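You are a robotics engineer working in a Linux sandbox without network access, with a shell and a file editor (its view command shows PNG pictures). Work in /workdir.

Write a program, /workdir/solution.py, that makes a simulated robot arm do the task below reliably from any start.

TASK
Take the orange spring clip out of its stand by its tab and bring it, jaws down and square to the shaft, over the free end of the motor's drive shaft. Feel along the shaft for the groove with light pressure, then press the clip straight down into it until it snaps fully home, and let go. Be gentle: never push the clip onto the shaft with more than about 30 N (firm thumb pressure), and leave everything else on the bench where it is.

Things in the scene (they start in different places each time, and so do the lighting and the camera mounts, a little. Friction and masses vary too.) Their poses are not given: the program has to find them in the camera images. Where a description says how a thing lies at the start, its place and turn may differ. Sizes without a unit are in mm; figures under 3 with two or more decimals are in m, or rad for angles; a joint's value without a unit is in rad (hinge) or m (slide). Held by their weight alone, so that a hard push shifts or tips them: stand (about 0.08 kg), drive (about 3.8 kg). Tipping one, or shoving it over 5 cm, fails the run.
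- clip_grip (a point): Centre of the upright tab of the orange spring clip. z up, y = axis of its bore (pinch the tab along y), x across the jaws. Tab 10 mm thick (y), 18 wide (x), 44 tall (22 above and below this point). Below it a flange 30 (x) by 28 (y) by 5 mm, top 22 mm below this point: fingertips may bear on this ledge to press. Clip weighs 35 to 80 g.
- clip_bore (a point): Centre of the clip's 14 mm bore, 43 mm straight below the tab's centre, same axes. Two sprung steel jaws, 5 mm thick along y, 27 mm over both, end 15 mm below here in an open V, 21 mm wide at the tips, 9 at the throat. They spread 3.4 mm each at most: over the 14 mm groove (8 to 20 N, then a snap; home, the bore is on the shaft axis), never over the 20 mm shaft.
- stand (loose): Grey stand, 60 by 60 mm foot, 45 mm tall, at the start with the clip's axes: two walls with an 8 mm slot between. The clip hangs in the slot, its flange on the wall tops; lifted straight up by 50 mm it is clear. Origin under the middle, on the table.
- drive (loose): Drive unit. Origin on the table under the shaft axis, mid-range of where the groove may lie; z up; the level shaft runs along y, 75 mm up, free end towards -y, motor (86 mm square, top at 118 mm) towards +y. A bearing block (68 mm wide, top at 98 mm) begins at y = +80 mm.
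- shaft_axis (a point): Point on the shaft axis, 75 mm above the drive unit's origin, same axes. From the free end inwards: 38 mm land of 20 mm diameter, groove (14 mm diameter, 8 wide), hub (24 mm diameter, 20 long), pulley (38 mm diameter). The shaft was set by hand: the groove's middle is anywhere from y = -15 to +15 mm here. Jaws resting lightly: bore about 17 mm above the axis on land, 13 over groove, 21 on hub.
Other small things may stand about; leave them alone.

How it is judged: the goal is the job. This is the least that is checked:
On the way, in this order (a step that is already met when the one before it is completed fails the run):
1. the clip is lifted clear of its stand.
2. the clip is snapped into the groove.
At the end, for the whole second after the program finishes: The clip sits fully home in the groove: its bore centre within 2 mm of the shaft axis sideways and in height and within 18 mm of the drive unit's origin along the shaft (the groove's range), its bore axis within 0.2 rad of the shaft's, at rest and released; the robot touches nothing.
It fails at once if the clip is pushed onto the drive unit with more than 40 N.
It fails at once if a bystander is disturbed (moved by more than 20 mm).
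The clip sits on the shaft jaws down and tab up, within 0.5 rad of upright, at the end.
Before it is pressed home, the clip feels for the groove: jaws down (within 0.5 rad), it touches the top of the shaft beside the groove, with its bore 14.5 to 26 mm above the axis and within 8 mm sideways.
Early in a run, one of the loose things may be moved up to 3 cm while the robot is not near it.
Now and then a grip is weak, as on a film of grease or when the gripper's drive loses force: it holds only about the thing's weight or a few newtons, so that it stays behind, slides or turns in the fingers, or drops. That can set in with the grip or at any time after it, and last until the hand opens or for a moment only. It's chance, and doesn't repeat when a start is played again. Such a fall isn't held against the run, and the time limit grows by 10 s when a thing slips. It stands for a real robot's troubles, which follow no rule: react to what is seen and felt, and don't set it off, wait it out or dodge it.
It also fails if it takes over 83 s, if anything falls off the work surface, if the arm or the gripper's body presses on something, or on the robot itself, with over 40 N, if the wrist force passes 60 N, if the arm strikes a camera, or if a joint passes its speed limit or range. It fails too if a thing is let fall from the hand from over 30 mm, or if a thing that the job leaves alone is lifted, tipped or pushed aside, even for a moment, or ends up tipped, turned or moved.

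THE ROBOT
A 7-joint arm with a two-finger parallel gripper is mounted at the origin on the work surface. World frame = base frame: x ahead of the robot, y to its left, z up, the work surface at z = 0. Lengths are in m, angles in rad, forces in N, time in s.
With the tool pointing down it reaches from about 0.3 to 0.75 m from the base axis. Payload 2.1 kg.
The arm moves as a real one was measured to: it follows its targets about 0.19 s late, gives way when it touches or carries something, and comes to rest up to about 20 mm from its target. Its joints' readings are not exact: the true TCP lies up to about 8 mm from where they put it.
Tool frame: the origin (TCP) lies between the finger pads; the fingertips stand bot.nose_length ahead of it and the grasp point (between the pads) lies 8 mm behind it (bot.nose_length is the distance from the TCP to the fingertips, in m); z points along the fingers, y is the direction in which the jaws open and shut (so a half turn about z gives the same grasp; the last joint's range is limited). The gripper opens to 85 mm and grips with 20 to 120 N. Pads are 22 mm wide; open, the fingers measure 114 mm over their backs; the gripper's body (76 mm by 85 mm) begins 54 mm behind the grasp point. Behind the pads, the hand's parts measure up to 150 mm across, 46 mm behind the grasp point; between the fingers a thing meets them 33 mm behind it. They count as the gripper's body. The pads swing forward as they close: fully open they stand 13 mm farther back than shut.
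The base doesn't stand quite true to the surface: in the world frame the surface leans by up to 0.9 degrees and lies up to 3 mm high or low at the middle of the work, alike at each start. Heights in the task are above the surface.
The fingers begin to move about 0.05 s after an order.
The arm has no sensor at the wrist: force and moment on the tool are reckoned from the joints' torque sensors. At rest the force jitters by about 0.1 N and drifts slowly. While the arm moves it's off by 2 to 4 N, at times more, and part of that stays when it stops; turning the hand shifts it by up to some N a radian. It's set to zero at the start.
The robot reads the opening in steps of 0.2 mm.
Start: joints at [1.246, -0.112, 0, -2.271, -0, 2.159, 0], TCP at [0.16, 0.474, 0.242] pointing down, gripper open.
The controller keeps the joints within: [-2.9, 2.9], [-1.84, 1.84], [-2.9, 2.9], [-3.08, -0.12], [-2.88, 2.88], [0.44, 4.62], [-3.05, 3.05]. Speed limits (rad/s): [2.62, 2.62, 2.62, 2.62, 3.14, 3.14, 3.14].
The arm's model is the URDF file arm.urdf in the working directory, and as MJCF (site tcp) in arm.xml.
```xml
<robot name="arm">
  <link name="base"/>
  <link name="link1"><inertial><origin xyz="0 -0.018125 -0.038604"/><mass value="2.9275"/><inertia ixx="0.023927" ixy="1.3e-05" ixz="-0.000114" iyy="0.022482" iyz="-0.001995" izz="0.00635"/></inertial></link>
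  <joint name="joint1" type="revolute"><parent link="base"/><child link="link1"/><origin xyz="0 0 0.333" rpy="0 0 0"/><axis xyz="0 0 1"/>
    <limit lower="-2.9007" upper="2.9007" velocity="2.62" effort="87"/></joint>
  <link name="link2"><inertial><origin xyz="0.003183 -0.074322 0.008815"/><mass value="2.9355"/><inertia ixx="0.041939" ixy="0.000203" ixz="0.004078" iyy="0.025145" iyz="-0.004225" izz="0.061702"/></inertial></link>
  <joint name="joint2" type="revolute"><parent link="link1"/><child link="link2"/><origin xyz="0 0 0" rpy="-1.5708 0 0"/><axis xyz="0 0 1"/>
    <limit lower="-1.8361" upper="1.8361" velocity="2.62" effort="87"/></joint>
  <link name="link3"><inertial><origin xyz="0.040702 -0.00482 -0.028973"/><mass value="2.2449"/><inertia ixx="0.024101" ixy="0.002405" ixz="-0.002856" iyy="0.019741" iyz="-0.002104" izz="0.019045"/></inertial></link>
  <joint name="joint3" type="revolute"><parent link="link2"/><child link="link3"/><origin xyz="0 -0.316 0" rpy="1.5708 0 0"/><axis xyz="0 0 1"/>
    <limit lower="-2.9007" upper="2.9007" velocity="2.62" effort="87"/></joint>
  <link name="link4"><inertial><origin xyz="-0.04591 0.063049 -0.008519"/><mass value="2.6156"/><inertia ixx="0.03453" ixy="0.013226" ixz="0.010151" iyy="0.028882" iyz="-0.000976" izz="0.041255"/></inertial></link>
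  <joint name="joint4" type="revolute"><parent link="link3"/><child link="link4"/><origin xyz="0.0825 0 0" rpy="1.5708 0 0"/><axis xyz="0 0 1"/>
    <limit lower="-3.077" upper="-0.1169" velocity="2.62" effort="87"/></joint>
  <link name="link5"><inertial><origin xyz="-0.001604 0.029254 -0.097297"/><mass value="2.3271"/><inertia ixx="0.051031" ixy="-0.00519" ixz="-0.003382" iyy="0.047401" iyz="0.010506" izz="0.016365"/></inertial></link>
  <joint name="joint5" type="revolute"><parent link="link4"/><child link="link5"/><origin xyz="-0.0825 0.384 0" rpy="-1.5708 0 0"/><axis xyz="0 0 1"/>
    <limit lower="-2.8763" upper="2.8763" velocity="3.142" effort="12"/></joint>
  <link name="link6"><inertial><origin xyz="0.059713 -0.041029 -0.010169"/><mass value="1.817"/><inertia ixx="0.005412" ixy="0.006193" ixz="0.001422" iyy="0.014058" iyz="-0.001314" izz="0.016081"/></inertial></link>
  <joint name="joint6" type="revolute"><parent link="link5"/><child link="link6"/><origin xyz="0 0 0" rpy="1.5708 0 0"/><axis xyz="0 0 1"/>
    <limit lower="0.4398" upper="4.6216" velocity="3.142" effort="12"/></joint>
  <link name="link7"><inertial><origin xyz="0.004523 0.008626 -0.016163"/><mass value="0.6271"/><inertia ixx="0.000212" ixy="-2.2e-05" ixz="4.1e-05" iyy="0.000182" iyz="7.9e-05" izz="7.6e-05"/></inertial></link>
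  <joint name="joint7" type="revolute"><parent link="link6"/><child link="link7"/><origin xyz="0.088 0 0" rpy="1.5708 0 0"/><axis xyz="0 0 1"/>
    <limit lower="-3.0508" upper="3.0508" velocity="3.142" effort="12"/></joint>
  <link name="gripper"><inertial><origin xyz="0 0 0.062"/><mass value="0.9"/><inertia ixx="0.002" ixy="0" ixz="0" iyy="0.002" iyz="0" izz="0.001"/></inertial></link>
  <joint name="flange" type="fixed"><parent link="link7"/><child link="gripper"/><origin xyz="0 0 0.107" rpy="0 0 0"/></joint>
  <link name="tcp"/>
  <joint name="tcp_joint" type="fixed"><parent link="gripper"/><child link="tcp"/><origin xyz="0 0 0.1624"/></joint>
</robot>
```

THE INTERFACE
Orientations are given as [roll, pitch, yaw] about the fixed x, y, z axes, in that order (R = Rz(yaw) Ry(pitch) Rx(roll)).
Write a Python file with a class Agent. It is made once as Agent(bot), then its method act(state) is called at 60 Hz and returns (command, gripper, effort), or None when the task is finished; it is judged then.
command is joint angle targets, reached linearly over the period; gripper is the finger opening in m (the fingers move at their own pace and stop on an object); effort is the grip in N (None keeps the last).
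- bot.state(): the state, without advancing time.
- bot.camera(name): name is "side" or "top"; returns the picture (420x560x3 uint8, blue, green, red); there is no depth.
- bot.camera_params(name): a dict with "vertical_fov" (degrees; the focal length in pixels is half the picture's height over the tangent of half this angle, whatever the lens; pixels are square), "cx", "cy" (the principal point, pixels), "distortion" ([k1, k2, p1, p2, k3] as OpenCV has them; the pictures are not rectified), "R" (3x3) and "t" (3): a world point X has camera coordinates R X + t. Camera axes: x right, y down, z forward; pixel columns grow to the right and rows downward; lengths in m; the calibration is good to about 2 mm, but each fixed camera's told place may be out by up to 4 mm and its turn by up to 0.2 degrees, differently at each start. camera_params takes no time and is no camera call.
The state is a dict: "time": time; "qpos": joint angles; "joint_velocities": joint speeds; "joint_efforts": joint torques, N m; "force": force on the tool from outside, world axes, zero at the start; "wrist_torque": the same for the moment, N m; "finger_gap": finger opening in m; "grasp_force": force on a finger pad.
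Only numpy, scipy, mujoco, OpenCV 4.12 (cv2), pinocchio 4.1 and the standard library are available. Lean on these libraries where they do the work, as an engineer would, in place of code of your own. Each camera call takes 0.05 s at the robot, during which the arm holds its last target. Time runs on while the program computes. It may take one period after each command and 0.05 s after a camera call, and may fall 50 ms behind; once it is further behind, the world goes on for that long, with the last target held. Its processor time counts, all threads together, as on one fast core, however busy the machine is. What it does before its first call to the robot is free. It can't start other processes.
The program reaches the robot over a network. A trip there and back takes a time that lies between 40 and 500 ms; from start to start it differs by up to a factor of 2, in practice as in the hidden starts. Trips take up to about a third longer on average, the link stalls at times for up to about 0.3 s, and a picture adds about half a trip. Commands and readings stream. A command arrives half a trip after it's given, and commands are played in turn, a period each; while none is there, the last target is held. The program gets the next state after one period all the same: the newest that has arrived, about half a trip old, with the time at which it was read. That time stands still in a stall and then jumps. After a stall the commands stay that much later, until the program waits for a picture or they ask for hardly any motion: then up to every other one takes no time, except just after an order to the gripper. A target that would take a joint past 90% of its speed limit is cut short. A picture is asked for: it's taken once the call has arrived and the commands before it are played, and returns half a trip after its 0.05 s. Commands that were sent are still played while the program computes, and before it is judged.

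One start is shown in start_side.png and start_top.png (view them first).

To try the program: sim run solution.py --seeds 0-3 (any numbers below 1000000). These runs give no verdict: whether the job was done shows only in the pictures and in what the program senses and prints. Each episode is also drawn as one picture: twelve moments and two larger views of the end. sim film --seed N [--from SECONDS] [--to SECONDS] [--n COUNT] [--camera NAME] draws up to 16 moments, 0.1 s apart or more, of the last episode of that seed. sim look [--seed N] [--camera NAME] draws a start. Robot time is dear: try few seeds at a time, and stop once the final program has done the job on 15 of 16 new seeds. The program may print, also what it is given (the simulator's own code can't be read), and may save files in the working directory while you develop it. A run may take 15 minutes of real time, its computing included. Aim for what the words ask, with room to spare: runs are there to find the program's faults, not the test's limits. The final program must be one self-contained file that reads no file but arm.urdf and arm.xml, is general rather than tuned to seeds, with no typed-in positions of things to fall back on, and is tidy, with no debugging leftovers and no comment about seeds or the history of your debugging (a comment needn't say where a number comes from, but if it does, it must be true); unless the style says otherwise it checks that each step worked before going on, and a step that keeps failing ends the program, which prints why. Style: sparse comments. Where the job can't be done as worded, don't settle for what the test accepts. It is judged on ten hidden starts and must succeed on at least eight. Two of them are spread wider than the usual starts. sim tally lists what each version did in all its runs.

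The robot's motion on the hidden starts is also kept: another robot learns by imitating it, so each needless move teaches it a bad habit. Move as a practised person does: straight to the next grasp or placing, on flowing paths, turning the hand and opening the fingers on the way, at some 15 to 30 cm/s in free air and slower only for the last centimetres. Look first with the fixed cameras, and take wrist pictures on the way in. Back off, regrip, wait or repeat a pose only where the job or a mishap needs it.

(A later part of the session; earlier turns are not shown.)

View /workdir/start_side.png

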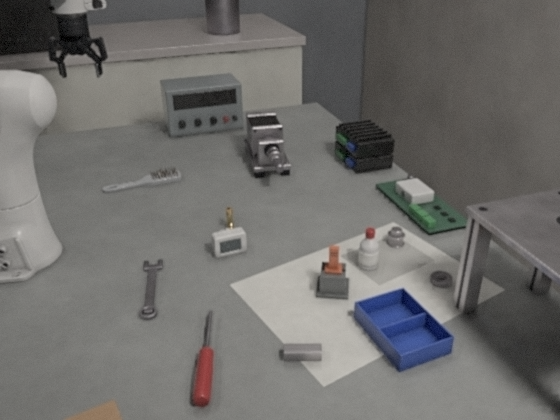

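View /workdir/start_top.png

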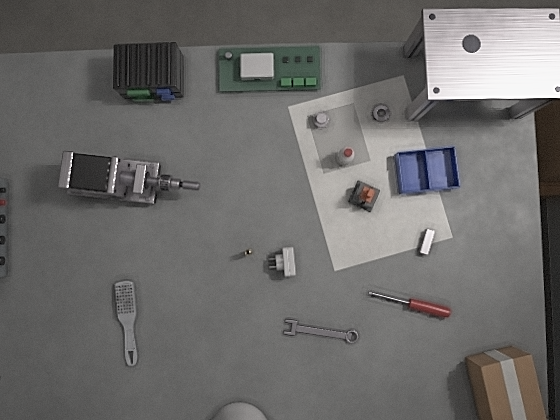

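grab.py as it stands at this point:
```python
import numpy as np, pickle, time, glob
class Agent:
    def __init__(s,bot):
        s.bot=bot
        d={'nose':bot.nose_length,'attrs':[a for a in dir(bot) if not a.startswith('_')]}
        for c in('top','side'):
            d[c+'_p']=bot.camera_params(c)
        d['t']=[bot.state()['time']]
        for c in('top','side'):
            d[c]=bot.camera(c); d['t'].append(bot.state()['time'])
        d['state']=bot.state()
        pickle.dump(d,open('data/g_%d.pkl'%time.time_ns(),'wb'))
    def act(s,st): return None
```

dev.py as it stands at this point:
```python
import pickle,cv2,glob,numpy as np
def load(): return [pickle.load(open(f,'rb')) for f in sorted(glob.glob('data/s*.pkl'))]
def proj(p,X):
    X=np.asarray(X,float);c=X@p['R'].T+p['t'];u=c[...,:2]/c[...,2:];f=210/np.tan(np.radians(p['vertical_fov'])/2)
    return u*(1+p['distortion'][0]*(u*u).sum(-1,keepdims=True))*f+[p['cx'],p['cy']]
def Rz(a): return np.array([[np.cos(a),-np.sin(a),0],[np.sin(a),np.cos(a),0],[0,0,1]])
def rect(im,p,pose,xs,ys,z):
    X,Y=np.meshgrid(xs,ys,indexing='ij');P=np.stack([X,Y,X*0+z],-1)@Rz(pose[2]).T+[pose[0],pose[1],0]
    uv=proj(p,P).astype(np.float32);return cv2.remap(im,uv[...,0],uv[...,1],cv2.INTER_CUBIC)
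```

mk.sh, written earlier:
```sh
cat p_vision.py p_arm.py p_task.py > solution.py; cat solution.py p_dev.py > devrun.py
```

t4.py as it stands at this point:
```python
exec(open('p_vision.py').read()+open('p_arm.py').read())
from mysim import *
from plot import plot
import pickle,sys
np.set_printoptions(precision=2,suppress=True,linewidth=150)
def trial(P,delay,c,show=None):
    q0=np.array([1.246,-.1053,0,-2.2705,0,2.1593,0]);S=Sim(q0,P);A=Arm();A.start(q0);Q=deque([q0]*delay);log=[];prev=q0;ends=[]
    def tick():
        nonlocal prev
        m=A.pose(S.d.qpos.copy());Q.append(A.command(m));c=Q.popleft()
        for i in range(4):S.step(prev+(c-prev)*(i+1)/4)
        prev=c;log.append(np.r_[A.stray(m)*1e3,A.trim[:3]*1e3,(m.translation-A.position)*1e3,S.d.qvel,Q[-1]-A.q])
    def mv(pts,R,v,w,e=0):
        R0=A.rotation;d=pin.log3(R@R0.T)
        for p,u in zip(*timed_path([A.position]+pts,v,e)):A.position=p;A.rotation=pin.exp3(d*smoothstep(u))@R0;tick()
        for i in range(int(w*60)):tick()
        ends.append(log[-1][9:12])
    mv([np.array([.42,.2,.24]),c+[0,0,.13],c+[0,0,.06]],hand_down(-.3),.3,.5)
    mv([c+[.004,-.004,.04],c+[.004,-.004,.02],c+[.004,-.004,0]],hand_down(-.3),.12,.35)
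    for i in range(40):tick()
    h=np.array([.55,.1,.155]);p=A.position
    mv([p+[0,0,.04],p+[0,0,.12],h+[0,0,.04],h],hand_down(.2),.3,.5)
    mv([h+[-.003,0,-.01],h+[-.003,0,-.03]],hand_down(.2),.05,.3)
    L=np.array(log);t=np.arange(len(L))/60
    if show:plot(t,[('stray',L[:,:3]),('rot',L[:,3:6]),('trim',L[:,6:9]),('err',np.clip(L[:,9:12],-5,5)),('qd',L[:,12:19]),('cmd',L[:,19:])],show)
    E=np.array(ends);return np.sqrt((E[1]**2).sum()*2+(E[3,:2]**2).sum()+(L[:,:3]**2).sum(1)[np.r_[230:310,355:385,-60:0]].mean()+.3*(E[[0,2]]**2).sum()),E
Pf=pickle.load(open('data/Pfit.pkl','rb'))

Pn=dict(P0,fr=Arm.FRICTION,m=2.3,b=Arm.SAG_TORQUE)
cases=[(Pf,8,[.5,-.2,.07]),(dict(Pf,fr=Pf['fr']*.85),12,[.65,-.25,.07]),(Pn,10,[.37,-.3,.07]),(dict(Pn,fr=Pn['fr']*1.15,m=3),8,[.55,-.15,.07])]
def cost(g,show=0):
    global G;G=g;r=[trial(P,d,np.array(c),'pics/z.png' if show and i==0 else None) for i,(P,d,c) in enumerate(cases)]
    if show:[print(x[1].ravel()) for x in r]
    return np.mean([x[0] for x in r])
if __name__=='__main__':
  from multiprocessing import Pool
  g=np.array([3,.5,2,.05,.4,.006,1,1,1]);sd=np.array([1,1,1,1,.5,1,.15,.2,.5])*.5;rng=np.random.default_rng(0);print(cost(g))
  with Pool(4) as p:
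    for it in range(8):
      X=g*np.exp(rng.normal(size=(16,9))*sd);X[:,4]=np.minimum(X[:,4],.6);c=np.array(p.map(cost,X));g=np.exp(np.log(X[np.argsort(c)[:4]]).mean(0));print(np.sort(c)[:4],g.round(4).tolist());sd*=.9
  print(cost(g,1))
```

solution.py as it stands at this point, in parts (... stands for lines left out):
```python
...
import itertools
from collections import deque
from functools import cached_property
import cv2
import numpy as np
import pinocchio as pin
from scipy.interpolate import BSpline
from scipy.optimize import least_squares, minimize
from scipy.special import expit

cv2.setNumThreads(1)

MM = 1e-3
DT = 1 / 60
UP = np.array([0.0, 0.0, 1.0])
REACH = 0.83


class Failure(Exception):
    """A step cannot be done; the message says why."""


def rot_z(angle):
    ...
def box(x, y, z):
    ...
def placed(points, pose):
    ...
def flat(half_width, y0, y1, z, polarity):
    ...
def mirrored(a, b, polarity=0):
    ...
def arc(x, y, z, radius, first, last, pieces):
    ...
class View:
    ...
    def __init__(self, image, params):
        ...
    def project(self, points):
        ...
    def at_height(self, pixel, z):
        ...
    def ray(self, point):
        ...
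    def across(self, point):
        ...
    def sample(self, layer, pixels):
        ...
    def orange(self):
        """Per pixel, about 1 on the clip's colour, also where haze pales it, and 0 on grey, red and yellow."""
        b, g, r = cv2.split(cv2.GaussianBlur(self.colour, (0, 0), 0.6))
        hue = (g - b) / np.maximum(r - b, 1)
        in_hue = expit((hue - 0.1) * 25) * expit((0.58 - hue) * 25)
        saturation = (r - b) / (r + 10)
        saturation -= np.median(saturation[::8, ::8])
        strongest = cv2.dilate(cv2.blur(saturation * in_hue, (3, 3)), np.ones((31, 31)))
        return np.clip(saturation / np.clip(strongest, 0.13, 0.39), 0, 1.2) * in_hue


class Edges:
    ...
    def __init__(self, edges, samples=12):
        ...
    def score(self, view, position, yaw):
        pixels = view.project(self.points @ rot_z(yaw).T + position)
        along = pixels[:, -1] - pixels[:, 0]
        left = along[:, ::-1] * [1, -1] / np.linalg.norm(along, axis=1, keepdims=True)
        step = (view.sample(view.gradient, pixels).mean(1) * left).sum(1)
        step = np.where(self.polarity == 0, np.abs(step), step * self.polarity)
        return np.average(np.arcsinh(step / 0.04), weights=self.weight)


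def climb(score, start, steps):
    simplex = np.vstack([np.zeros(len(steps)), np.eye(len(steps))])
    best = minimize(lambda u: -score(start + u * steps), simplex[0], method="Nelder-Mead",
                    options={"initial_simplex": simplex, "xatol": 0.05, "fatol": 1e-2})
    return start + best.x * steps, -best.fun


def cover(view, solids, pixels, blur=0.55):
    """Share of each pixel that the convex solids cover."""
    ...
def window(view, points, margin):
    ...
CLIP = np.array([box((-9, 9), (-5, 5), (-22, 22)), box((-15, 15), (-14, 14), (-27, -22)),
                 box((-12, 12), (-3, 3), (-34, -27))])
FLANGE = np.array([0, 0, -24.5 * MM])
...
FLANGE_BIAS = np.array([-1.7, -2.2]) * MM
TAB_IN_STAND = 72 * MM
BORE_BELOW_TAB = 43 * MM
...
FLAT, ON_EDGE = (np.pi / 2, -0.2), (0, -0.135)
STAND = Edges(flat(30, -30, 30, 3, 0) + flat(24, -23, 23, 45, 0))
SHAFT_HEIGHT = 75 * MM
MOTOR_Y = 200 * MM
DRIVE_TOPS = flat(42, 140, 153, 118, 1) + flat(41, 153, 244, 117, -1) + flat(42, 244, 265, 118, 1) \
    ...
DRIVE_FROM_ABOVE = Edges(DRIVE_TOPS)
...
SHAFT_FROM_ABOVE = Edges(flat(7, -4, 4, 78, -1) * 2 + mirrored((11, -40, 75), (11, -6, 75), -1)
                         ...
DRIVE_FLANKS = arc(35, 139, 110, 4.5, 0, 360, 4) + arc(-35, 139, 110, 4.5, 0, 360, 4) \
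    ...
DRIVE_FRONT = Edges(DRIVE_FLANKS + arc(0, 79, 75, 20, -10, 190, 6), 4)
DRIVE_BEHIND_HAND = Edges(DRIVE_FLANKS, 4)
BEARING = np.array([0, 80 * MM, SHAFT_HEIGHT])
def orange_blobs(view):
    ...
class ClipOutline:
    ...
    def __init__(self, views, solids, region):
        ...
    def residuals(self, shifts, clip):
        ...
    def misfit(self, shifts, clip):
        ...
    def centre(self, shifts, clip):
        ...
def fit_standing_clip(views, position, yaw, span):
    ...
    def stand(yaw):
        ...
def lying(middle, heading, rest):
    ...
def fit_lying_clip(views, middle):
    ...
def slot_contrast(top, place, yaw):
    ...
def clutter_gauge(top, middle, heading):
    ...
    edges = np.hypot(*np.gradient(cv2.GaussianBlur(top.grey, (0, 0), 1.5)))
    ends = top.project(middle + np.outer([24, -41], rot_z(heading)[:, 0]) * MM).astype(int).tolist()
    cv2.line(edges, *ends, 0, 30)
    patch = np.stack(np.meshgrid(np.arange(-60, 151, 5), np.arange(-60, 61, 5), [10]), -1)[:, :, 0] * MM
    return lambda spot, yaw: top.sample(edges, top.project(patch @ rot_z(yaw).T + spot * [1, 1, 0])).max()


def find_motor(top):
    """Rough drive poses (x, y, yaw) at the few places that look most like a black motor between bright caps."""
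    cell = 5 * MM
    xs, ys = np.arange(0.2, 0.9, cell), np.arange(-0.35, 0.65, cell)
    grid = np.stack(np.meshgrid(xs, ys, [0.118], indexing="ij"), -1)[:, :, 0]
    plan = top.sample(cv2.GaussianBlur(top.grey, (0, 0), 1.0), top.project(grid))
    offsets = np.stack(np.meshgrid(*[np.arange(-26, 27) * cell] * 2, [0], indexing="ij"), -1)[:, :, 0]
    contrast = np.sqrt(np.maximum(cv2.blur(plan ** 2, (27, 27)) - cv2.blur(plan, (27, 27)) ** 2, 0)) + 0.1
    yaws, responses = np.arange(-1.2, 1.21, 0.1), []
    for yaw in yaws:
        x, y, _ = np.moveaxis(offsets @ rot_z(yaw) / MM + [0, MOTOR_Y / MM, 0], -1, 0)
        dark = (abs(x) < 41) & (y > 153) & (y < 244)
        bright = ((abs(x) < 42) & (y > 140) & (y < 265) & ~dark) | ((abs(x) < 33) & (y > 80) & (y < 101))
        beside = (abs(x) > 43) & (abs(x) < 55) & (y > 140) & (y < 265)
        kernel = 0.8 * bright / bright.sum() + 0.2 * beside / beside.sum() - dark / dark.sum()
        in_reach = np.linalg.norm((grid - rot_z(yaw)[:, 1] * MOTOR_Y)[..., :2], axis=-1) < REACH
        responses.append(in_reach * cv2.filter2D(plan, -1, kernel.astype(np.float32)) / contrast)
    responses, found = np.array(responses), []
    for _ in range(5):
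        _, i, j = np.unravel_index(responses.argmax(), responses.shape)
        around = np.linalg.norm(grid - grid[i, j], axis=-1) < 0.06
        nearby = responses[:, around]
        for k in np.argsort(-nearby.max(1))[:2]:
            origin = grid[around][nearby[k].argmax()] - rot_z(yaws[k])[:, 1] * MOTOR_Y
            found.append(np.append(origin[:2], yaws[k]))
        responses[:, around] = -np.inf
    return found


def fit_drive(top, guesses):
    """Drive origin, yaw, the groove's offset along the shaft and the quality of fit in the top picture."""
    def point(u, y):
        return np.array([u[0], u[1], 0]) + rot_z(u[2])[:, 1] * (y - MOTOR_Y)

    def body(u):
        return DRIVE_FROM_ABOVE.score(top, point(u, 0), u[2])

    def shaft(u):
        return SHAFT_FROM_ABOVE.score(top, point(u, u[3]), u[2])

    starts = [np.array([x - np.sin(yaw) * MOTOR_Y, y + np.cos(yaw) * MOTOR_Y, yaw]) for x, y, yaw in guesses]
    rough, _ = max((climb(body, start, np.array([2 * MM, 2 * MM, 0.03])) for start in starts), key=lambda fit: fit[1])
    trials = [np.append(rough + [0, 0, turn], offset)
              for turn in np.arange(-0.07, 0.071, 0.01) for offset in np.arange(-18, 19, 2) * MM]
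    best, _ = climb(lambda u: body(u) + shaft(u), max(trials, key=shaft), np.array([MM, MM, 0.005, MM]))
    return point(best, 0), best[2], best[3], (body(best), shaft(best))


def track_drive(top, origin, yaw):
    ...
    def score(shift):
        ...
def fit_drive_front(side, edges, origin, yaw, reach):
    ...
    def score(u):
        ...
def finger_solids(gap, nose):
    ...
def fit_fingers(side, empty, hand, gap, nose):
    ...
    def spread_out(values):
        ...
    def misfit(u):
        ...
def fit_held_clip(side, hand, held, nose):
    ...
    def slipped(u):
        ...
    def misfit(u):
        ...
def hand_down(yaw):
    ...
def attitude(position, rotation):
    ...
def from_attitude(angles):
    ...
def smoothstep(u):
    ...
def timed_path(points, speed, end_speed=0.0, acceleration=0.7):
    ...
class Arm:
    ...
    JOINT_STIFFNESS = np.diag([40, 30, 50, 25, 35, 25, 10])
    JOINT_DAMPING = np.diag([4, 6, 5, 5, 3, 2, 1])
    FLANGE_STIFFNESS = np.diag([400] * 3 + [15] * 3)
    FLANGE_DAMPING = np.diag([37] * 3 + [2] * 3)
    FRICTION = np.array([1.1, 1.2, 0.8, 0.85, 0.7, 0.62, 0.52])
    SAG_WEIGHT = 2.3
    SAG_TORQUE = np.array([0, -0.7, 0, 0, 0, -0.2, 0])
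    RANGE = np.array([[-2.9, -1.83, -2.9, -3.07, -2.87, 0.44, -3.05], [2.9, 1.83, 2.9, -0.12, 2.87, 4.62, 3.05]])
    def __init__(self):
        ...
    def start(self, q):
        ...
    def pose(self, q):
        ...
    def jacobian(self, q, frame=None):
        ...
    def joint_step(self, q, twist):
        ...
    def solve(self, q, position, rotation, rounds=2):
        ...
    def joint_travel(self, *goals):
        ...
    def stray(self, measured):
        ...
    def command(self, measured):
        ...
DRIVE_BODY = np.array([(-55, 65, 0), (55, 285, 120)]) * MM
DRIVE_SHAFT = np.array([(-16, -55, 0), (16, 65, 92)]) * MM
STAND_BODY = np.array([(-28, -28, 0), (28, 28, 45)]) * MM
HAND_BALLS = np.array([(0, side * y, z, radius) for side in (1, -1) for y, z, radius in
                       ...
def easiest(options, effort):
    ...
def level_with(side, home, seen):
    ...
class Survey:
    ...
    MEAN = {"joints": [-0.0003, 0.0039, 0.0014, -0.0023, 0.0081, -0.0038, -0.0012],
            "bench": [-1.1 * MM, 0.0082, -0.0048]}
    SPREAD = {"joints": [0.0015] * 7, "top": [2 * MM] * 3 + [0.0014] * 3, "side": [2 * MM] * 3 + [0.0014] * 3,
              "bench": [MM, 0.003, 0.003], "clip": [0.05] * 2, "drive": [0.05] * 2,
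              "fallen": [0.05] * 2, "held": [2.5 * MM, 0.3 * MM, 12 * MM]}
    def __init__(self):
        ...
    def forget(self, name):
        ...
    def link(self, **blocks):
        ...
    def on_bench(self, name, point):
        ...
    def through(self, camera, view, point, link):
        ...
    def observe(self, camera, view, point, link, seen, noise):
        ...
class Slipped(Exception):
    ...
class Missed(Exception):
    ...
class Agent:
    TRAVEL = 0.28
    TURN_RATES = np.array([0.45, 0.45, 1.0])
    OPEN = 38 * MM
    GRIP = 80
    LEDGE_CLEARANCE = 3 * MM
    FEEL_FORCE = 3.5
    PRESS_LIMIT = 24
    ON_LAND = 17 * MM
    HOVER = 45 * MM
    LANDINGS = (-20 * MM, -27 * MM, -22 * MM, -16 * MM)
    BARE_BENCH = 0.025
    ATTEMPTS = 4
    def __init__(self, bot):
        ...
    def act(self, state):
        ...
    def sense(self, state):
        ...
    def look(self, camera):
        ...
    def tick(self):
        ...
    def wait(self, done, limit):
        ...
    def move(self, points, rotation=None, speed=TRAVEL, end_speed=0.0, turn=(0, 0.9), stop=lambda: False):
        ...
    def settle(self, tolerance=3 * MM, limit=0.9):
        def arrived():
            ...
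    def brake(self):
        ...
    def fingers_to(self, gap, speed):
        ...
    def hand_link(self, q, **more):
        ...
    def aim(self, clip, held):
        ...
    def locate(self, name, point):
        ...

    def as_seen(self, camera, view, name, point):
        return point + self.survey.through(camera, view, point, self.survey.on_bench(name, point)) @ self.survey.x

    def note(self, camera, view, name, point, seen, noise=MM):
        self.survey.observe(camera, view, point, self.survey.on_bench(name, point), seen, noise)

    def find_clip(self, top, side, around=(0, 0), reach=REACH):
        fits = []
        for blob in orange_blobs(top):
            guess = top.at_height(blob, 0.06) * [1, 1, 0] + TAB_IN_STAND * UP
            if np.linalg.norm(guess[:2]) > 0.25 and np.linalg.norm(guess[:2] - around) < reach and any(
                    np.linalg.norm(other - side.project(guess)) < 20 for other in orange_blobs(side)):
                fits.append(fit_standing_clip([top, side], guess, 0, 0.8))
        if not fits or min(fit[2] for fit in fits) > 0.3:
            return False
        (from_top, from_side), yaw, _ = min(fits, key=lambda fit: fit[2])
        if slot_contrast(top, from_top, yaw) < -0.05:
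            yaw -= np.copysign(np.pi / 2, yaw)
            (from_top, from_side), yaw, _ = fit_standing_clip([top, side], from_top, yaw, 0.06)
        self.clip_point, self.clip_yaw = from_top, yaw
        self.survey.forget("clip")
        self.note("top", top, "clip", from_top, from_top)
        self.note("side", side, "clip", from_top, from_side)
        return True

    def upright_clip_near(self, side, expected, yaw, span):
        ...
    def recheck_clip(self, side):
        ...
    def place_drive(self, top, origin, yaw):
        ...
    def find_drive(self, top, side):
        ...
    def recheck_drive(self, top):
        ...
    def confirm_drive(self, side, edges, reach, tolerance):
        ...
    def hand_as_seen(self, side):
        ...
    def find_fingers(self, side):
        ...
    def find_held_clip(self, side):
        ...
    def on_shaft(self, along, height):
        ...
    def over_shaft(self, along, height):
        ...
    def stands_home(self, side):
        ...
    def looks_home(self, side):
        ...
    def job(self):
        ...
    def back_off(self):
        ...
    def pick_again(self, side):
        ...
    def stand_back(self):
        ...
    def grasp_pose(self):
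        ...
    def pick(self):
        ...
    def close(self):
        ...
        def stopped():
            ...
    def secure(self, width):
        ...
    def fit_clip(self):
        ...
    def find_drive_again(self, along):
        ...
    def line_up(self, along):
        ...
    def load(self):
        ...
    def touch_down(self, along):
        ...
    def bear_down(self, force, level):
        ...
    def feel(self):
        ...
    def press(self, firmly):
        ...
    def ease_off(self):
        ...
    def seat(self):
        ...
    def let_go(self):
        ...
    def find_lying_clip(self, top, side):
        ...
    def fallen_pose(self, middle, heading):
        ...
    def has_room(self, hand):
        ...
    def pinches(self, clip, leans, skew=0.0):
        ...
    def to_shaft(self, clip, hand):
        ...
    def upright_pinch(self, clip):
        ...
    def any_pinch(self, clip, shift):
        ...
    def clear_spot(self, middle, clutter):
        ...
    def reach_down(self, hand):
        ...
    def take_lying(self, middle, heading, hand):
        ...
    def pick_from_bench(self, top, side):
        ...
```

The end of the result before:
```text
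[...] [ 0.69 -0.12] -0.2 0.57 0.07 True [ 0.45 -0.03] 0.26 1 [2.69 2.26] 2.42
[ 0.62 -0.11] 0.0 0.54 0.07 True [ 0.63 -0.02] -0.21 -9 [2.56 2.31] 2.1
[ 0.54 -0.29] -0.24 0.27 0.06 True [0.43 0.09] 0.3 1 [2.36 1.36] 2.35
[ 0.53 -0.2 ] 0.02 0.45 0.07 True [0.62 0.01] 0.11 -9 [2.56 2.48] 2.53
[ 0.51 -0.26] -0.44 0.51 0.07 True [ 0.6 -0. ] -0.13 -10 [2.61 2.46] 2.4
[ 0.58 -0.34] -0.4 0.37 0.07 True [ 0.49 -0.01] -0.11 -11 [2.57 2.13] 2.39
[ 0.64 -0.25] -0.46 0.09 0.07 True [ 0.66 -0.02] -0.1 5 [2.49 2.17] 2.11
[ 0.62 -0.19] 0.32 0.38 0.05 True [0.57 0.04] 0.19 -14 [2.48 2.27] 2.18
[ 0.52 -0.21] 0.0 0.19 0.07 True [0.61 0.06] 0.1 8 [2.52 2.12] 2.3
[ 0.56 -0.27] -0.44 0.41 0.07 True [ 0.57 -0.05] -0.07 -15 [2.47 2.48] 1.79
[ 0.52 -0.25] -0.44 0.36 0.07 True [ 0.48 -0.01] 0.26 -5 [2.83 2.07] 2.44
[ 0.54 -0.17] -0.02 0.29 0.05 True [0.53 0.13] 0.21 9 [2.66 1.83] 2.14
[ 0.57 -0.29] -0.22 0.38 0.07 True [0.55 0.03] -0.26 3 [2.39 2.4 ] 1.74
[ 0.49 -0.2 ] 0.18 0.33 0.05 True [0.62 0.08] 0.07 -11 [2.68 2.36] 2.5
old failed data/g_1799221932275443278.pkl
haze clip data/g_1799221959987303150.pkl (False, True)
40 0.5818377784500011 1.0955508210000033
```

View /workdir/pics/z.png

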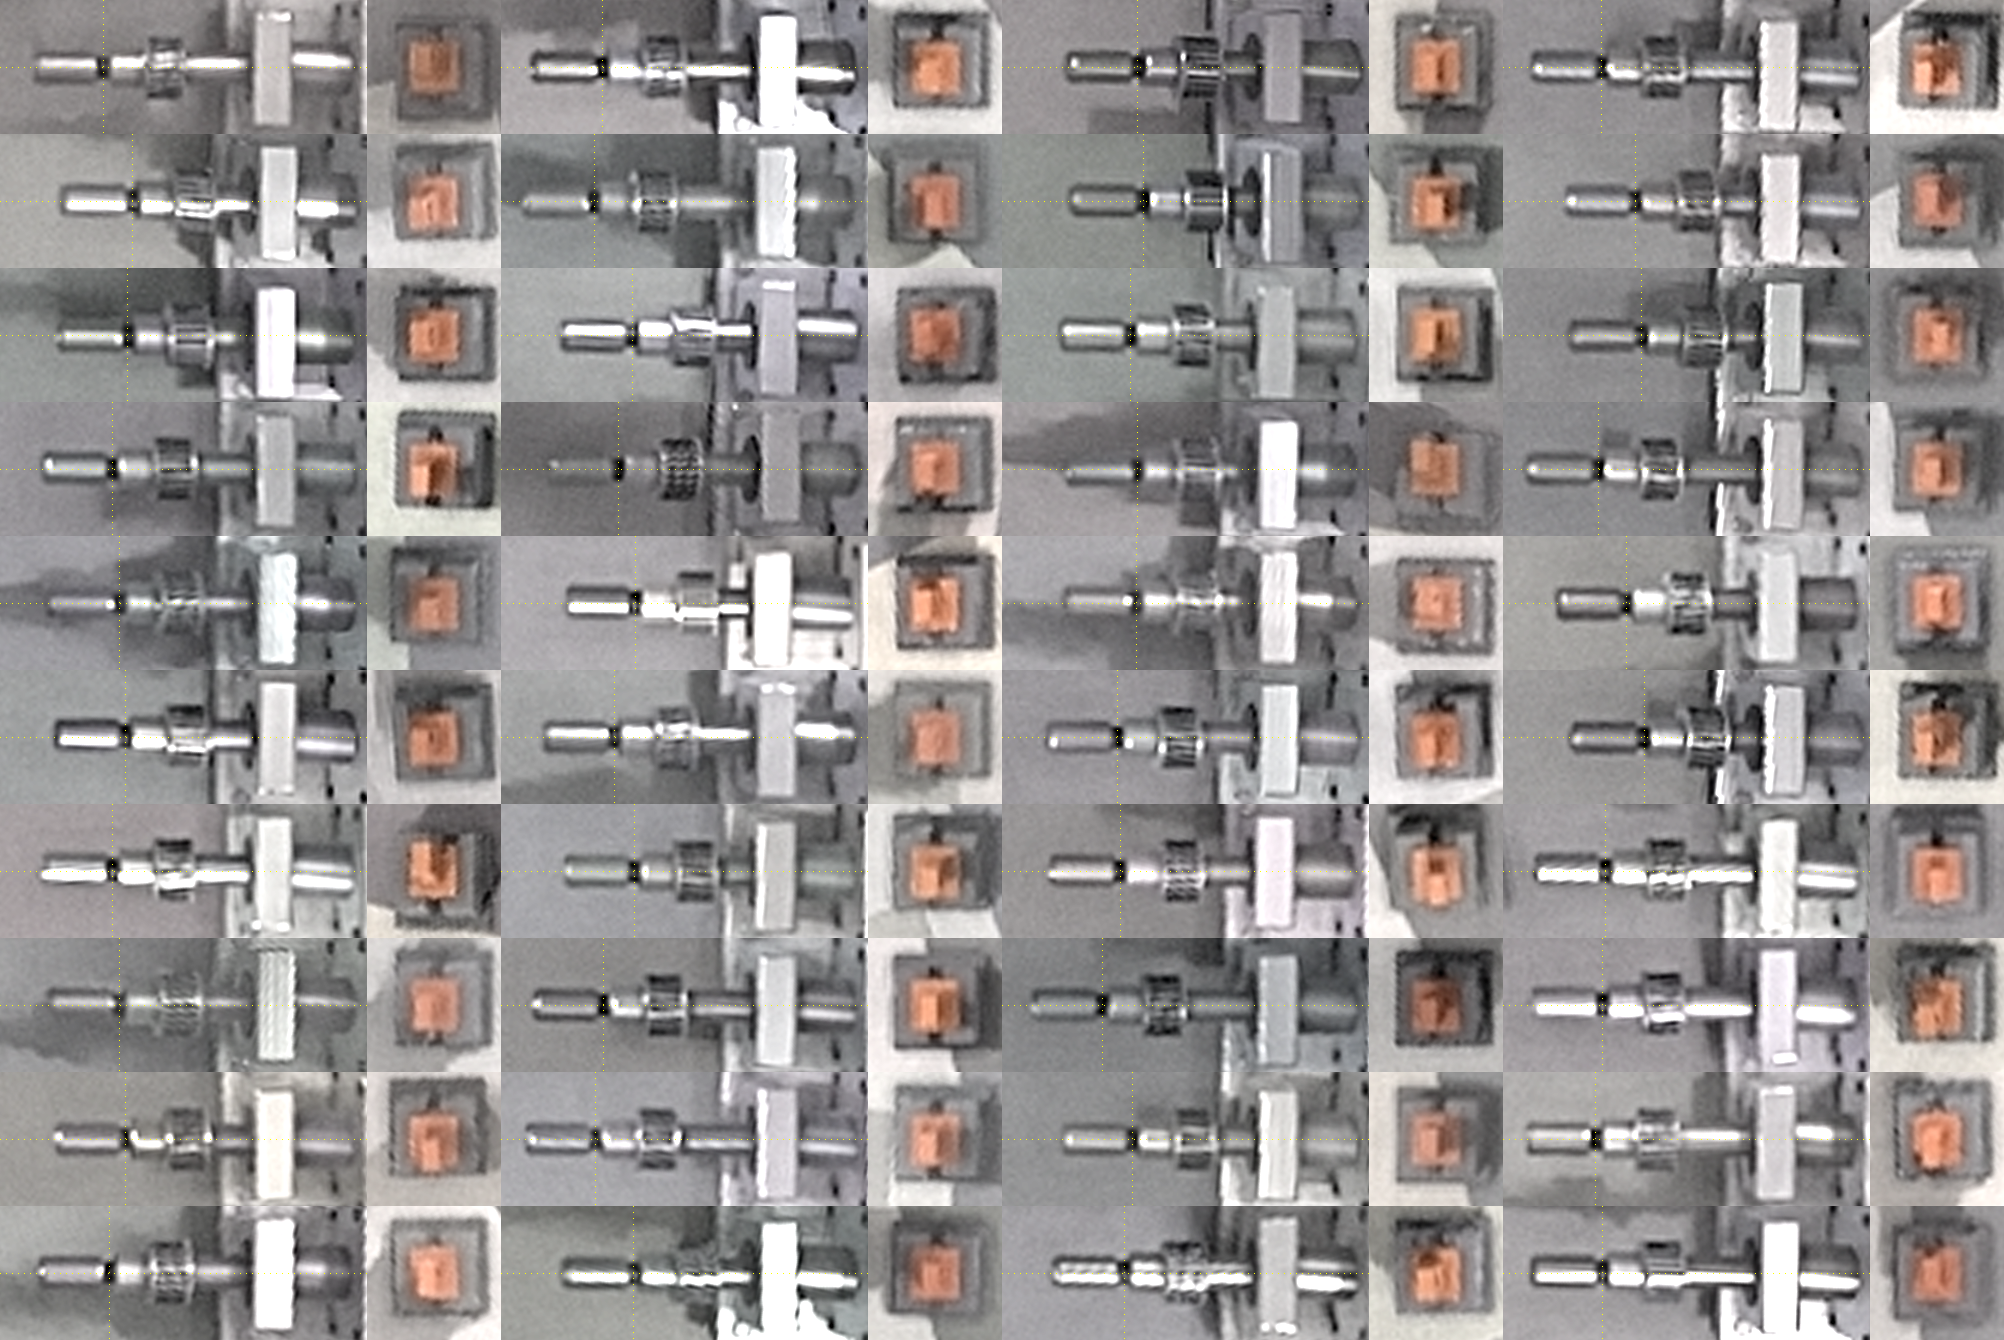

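```bash
cd /workdir && sim run solution.py --seeds 212 | grep -v drawn; sim run solution.py --seeds 215-221 | grep -v drawn
```

```text
seed 212: ran (16.26 s, 0.53 s of it while the program computed)
  peaks (forces smoothed over 0.04 s; joint_speed as a share of its limit): {'wrist_N': 7.88, 'joint_speed': 0.29}
  printed:
    The clip is home.
1 run
seed 215: ran (17.41 s, 1.64 s of it while the program computed)
  peaks (forces smoothed over 0.04 s; joint_speed as a share of its limit): {'wrist_N': 6.93, 'joint_speed': 0.29}
  printed:
    The clip is home.
seed 216: ran (18.14 s, 2.02 s of it while the program computed)
  peaks (forces smoothed over 0.04 s; joint_speed as a share of its limit): {'wrist_N': 9.17, 'joint_speed': 0.27}
  printed:
    The clip is home.
seed 217: ran (17.55 s, 1.58 s of it while the program computed)
  peaks (forces smoothed over 0.04 s; joint_speed as a share of its limit): {'wrist_N': 9.53, 'joint_speed': 0.31}
  printed:
    The clip is home.
seed 218: ran (4.52 s, 1.93 s of it while the program computed)
  peaks (forces smoothed over 0.04 s; joint_speed as a share of its limit): {'wrist_N': 0.04, 'joint_speed': 0.0}
  printed:
    Stopped: the cameras do not show both the clip in its stand and the drive
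seed 219: ran (17.21 s, 0.56 s of it while the program computed)
  peaks (forces smoothed over 0.04 s; joint_speed as a share of its limit): {'wrist_N': 8.23, 'joint_speed': 0.32}
  printed:
    The clip is home.
seed 220: ran (15.99 s, 0.52 s of it while the program computed)
  peaks (forces smoothed over 0.04 s; joint_speed as a share of its limit): {'wrist_N': 8.35, 'joint_speed': 0.4}
  printed:
    The clip is home.
seed 221: ran (15.87 s, 0.63 s of it while the program computed)
  peaks (forces smoothed over 0.04 s; joint_speed as a share of its limit): {'wrist_N': 6.88, 'joint_speed': 0.27}
  printed:
    The clip is home.
7 run
```

```bash
cd /workdir && sim run grab.py --seeds 218 | tail -1; cat > t15.py <<'E'
import pickle,glob,os
from solution import *
np.set_printoptions(precision=3,suppress=True,linewidth=170)
class B: nose_length=.011
f=max(glob.glob('data/g_*'),key=os.path.getmtime);print(f);d=pickle.load(open(f,'rb'));top=View(d['top'],d['top_p']);side=View(d['side'],d['side_p'])
a=Agent(B());print(a.find_clip(top,side),a.find_drive(top,side));print(orange_blobs(top),orange_blobs(side));print(find_motor(top),fit_drive(top,find_motor(top)))
o=lambda v:cv2.cvtColor(np.clip(v.orange*200,0,255).astype(np.uint8),8)
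cv2.imwrite('pics/z.png',np.vstack([np.hstack([d['top'],d['side']]),np.hstack([o(top),o(side)])]))
E
python t15.py
```

View /workdir/pics/z.png

```text
1 run
data/g_1799222834469475455.pkl
True False
[array([321.416, 170.513])] [array([116.989, 414.85 ]), array([337.349, 236.234])]
[array([0.44, 0.35, 0.  ]), array([0.46 , 0.351, 0.1  ]), array([0.5 , 0.35, 0.  ]), array([0.52 , 0.346, 0.1  ]), array([ 0.409, -0.292, -1.2  ]), array([ 0.412, -0.311, -1.1  ]), array([ 0.701, -0.288, -0.7  ]), array([ 0.717, -0.3  , -0.6  ]), array([ 0.439,  0.068, -1.2  ]), array([ 0.452,  0.049, -1.1  ])] (array([0.452, 0.051, 0.   ]), np.float64(-1.077945392086712), np.float64(0.0043204751865723815), (np.float64(0.8906351755158102), np.float64(0.03978106021064409)))
```

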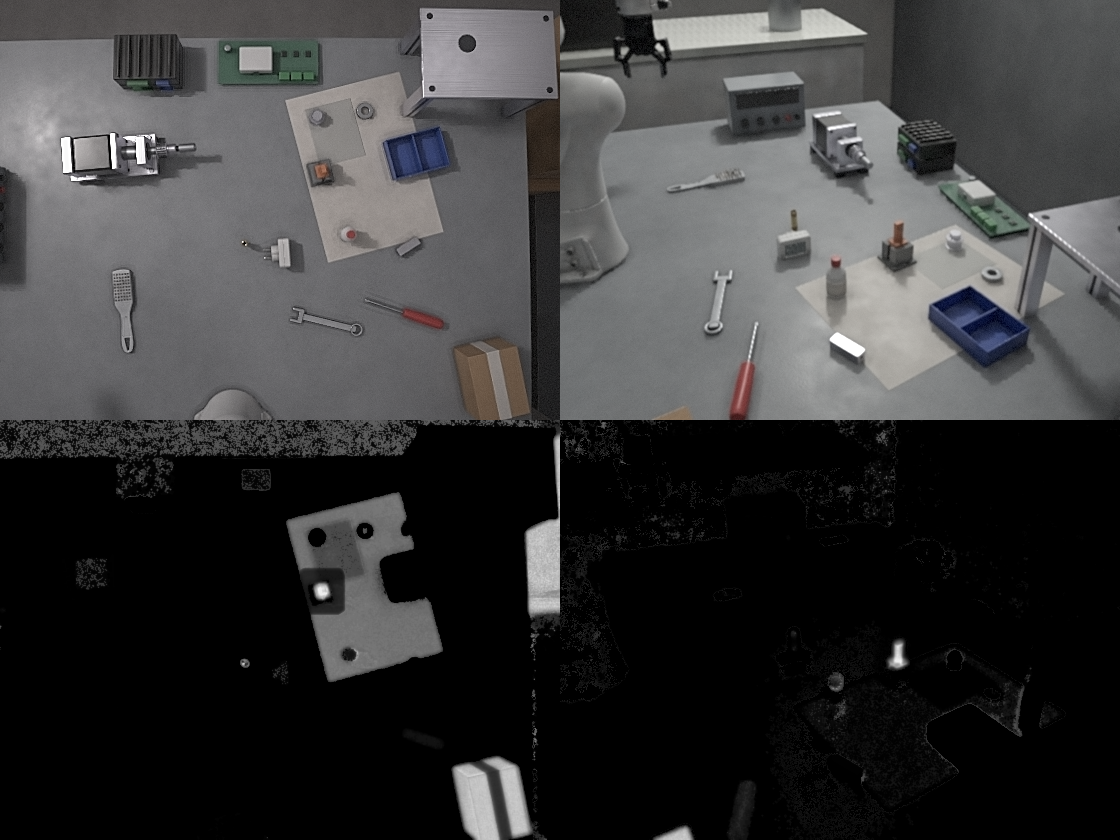

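```bash
cd /workdir && cat > t16.py <<'E'
import pickle,glob,os
from solution import *
from dev import rect
S=[]
for f in sorted(glob.glob('data/g_*')+glob.glob('data/old/g_*')):
    d=pickle.load(open(f,'rb'));S.append((f,d['top'],d['top_p'],d['side'],d['side_p']))
seen=set()
for f in sorted(glob.glob('data/r_*')):
    L,P,m=pickle.load(open(f,'rb'));k=round(float(P[0][3]['t'][0]),6)
    if k not in seen:seen.add(k);S.append((f,*P[0][2:4],*P[1][2:4]))
out=[];T=[]
for s in S:
    top=View(s[1],s[2]);g=find_motor(top)
    if '1799222834469475455' in s[0]:
        p=top.at_height((89,156),.118);g=[np.array([p[0]+np.sin(y)*.2,p[1]-np.cos(y)*.2,y]) for y in(0,.1)]
    o,y,gr,q=fit_drive(top,g);T.append((s,o,y,gr,q))
    if min(q)<1.3 or '9475455' in s[0]:print(s[0],o,y,gr,q)
    out.append(rect(s[1],s[2],(o[0],o[1],y),np.arange(-.07,.07,.0015),np.arange(.06,.29,.0015),.118))
pickle.dump(T,open('data/T.pkl','wb'));print(len(T))
out+=[out[0]*0]*(-len(out)%10)
cv2.imwrite('pics/z.png',np.vstack([np.hstack(out[i:i+10]) for i in range(0,len(out),10)]))
E
python t16.py
```

View /workdir/pics/z.png

```text
data/g_1799222031123801073.pkl [0.56960922 0.09253329 0.        ] 0.19245082372497635 0.010021300951744616 (np.float64(2.692838270771605), np.float64(0.9872860283914433))
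data/g_1799222834469475455.pkl [0.6536827  0.11183456 0.        ] 0.08414905275927859 0.009358604784242795 (np.float64(3.091502078023618), np.float64(1.9736580470084135))
93
```

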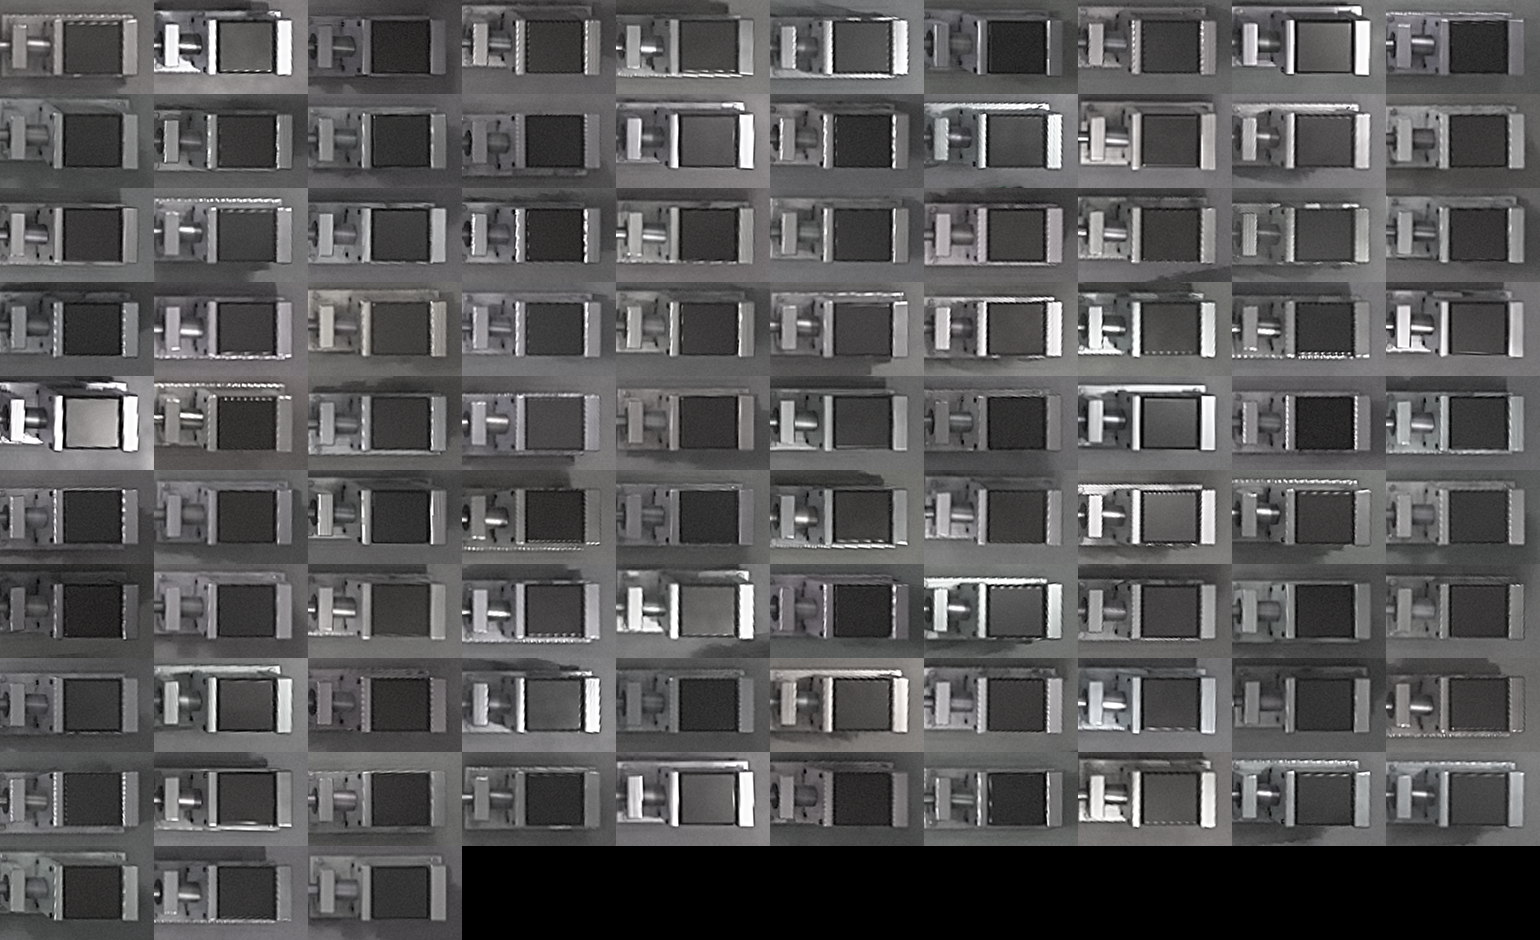

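```bash
cd /workdir && python - <<'E'
s=open('p_vision.py').read()
def rep(a,b):
    global s
    assert s.count(a)==1,(s.count(a),a)
    s=s.replace(a,b)
a=s.index("def find_motor");b=s.index("def fit_drive(top")
s=s[:a]+'''def find_motor(top):
    """Rough drive poses (x, y, yaw) at the few places where the edges of its top match best."""
    cell, radius = 4 * MM, 33
    xs, ys = np.arange(0.1, 1.0, cell), np.arange(-0.4, 0.7, cell)
    grid = np.stack(np.meshgrid(xs, ys, [0.118], indexing="ij"), -1)[:, :, 0]
    plan = top.sample(cv2.GaussianBlur(top.grey, (0, 0), 1.0), top.project(grid))
    slopes = np.dstack(np.gradient(plan))
    slopes /= np.linalg.norm(slopes, axis=2, keepdims=True) + 0.04
    grid = grid[radius:-radius, radius:-radius]
    yaws = np.arange(-1.2, 1.21, 0.08)
    responses = np.array([cv2.matchTemplate(slopes, DRIVE_FROM_ABOVE.template(MOTOR_Y, yaw, cell, radius), cv2.TM_CCORR)
                          for yaw in yaws])
    best, found = responses.max(0), []
    for _ in range(4):
        i, j = np.unravel_index(best.argmax(), best.shape)
        yaw = yaws[responses[:, i, j].argmax()]
        found.append(np.append((grid[i, j] - rot_z(yaw)[:, 1] * MOTOR_Y)[:2], yaw))
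        best[np.linalg.norm(grid - grid[i, j], axis=-1) < 0.012] = -np.inf
    return found


'''+s[b:]
rep('''        return np.average(np.arcsinh(step / 0.04), weights=self.weight)
''','''        return np.average(np.arcsinh(step / 0.04), weights=self.weight)

    def template(self, middle, yaw, cell, radius):
        """Plan view, centred on the given y, of the directions in which the edges get brighter."""
        points = (self.points - [0, middle, 0]) @ rot_z(yaw).T
        left = np.cross(UP, points[:, -1] - points[:, 0])[:, :2]
        left *= (self.polarity * self.weight / np.linalg.norm(left, axis=1))[:, None]
        template = np.zeros((2 * radius + 1, 2 * radius + 1, 2), np.float32)
        i, j, _ = np.moveaxis(np.round(points / cell).astype(int) + radius, -1, 0)
        np.add.at(template, (i, j), left[:, None])
        return template
''')
rep('''        saturation -= np.median(saturation[::8, ::8])
''','''        saturation -= cv2.medianBlur(np.uint8(saturation.clip(0) * 255), 51) / np.float32(255)
''')
rep('''DRIVE_TOPS = flat(42, 140, 153, 118, 1) + flat(41, 153, 244, 117, -1) + flat(42, 244, 265, 118, 1) \\
    + flat(33, 80, 101, 98, 1)
DRIVE_FROM_ABOVE = Edges(DRIVE_TOPS)
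''','''DRIVE_FROM_ABOVE = Edges(flat(42, 140, 153, 118, 1) + flat(41, 153, 244, 117, -1) + flat(42, 244, 265, 118, 1)
                         + flat(33, 80, 101, 98, 1))
''')
rep("REACH = 0.83\n","")
open('p_vision.py','w').write(s)
s=open('p_task.py').read()
rep("reach=REACH):","reach=0.85):")
open('p_task.py','w').write(s)
E
cp solution.py sol_v12.py; sh mk.sh; cat > t17.py <<'E'
exec(open('t12.py').read().split('S=[]')[0])
import sol_v12 as O,solution as N
T=pickle.load(open('data/T.pkl','rb'));mt=[];tt=[]
def rot(im,v,c,ang,sh):
    M=cv2.getRotationMatrix2D(tuple(map(float,v.project(c))),np.degrees(ang),1);M[:,2]+=sh;return cv2.warpAffine(im,M,(560,420),borderMode=cv2.BORDER_REPLICATE)
for (f,ti,tp,si,sp),o,y,gr,q in T:
    top,side=View(ti,tp),View(si,sp);t=time.process_time();g=find_motor(top);tt.append(time.process_time()-t);r=fit_drive(top,g)
    c=lambda u:np.array([u[0]-np.sin(u[2])*.2,u[1]+np.cos(u[2])*.2]);rank=[np.linalg.norm(c(u)-c([*o[:2],y]))<.008 for u in g]
    if not rank[0] or np.linalg.norm(r[0]-o)>.0012 or abs(r[2]-gr)>.0012:print('plain',f,rank,(r[0]-o)*1e3,r[2]-gr,r[3])
    for k in range(2):
        h=View(haze(ti,top,o+[0,.08+.1*k,.07],.65),tp);r=fit_drive(h,find_motor(h))
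        if np.linalg.norm(r[0]-o)>.003 or abs(r[2]-gr)>.003 or r[3][0]<1 or r[3][1]<.5:print('haze',f,(r[0]-o)*1e3,r[2]-gr,r[3])
    ang=rng.uniform(-.5,.5);h=View(rot(ti,top,np.r_[c([*o[:2],y]),.118],ang,rng.uniform(-25,25,2)),tp);r=fit_drive(h,find_motor(h))
    if abs(r[1]-y-ang)>.06 or r[3][0]<1.3:print('rot',f,ang,r[1]-y,r[3])
    a,b=Agent(B()),O.Agent(B());ok=a.find_clip(top,side),b.find_clip(O.View(ti,tp),O.View(si,sp))
    if not all(ok) or np.linalg.norm(a.clip_point-b.clip_point)>.0007 or abs(a.clip_yaw-b.clip_yaw)>.05 or not a.recheck_clip(side):print('clip',f,ok);continue
    for k in range(2):
        b=Agent(B());hs=View(haze(si,side,a.clip_point,.62),sp);ok=b.find_clip(View(haze(ti,top,a.clip_point,.62),tp),hs)
        if not ok or np.linalg.norm(a.clip_point-b.clip_point)>.002 or abs(a.clip_yaw-b.clip_yaw)>.08 or not b.recheck_clip(hs):print('hazeclip',f,ok,ok and (a.clip_yaw,b.clip_yaw))
print(np.mean(tt))
E
python t17.py; python t14.py | grep '[H|T]' | cut -c1-250; awk 'length>120' solution.py
```

```text
hazeclip data/g_1799221959987303150.pkl False False
haze data/g_1799222031123801073.pkl [-0.32  0.05  0.  ] 0.00012564512550163227 (np.float64(1.922909505571141), np.float64(0.4821184536795676))
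hazeclip data/old/g_1799218839335392099.pkl True (np.float64(-0.01999999999999935), np.float64(0.06000000000000072))
clip data/old/g_1799218898174075928.pkl (True, True)
hazeclip data/r_798585447.pkl True (np.float64(0.30000000000000093), np.float64(0.400000000000001))
0.5093323952580638
11340 [-0.  1.]0.02/0.0 [-0.  1.]0.02/0.0 [-1.  1.]0.03/0.0 | [ 2. -1.]0.04/0.0 [ 2. -1.]0.04/0.0 [ 1. -1.]0.06/0.1 | H[ 0. -4.] H[ 0. -4.] H[ 0. -1.] |
14945 [-1.  2.]0.06/0.1 [-1.  2.]0.05/0.1 [-1.  3.]0.07/0.1 | [-4.  1.]0.06/0.1 [-4.  1.]0.06/0.1 [-4.  1.]0.08/0.1 | H[-5. -2.] H[-5. -2.] H[-5. -1.] |
data/r_333447606.pkl lying [ 483.1 -180.3] 3.9 [ 483.4 -179.3] 3.9 True
data/r_355938379.pkl lying [722.3 -48.7] 4.23 [722.3 -48.7] 4.23 True
45820 [ 2. -0.]0.02/-0.0 [ 2. -0.]0.02/-0.0 [2. 0.]0.03/-0.0 | [-0. -1.]0.03/-0.0 [-0. -1.]0.03/-0.0 [-0. -1.]0.05/-0.0 | H[-3. -4.] H[-3. -4.] H[-3. -2.] |
data/r_518877771.pkl lying [600.2 -30.6] 1.8 [600.2 -30.6] 1.8 True
56137 [-1.  1.]0.04/-0.0 [-1.  1.]0.03/-0.0 [-0.  1.]0.04/-0.0 | [-1.  2.]0.04/0.0 [-1.  2.]0.03/0.0 [-1.  2.]0.05/0.1 | [-2.  1.]0.05/0.1 [-2.  2.]0.04/0.0 [-2.  2.]0.06/0.0 | [-1.  1.]0.03/-0.0 [-1.  1.]0.03/-0.0 [-1.  1.]0.05/-0.0 | H[-2. -3.] H[-
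75256 [ 1. -1.]0.02/-0.0 [ 1. -1.]0.02/-0.0 [ 1. -0.]0.03/-0.0 | [-2. -0.]0.05/-0.0 [-2. -0.]0.06/-0.0 [-3. -0.]0.06/-0.0 | H[-4. -3.] H[-5. -3.] H[-4. -1.] |
data/r_752950471.pkl lying [ 671.9 -131.5] 0.46 [ 671.9 -131.2] 0.43 True
79858 Falseinf/0.0 [-0. -4.]0.04/0.1 [-0. -4.]0.04/0.1 | Falseinf/0.0 [4. 3.]0.04/0.0 [4. 3.]0.04/0.0 | HNone H[1. 0.] H[1. 0.] |
87127 [-2.  2.]0.05/0.1 [-2.  2.]0.05/0.1 [-2.  2.]0.06/0.1 | [-1.  1.]0.04/0.0 [-1.  1.]0.03/0.0 [-1.  1.]0.06/0.0 | H[-1. -2.] H[-1. -2.] H[-2. -1.] |
95808 [1. 0.]0.03/-0.0 [1. 0.]0.02/-0.0 [1. 0.]0.04/-0.0 | [-3.  0.]0.03/0.0 [-3.  0.]0.03/0.0 [-3.  0.]0.04/0.0 | H[-3. -2.] H[-3. -2.] H[-3. -1.] |
```

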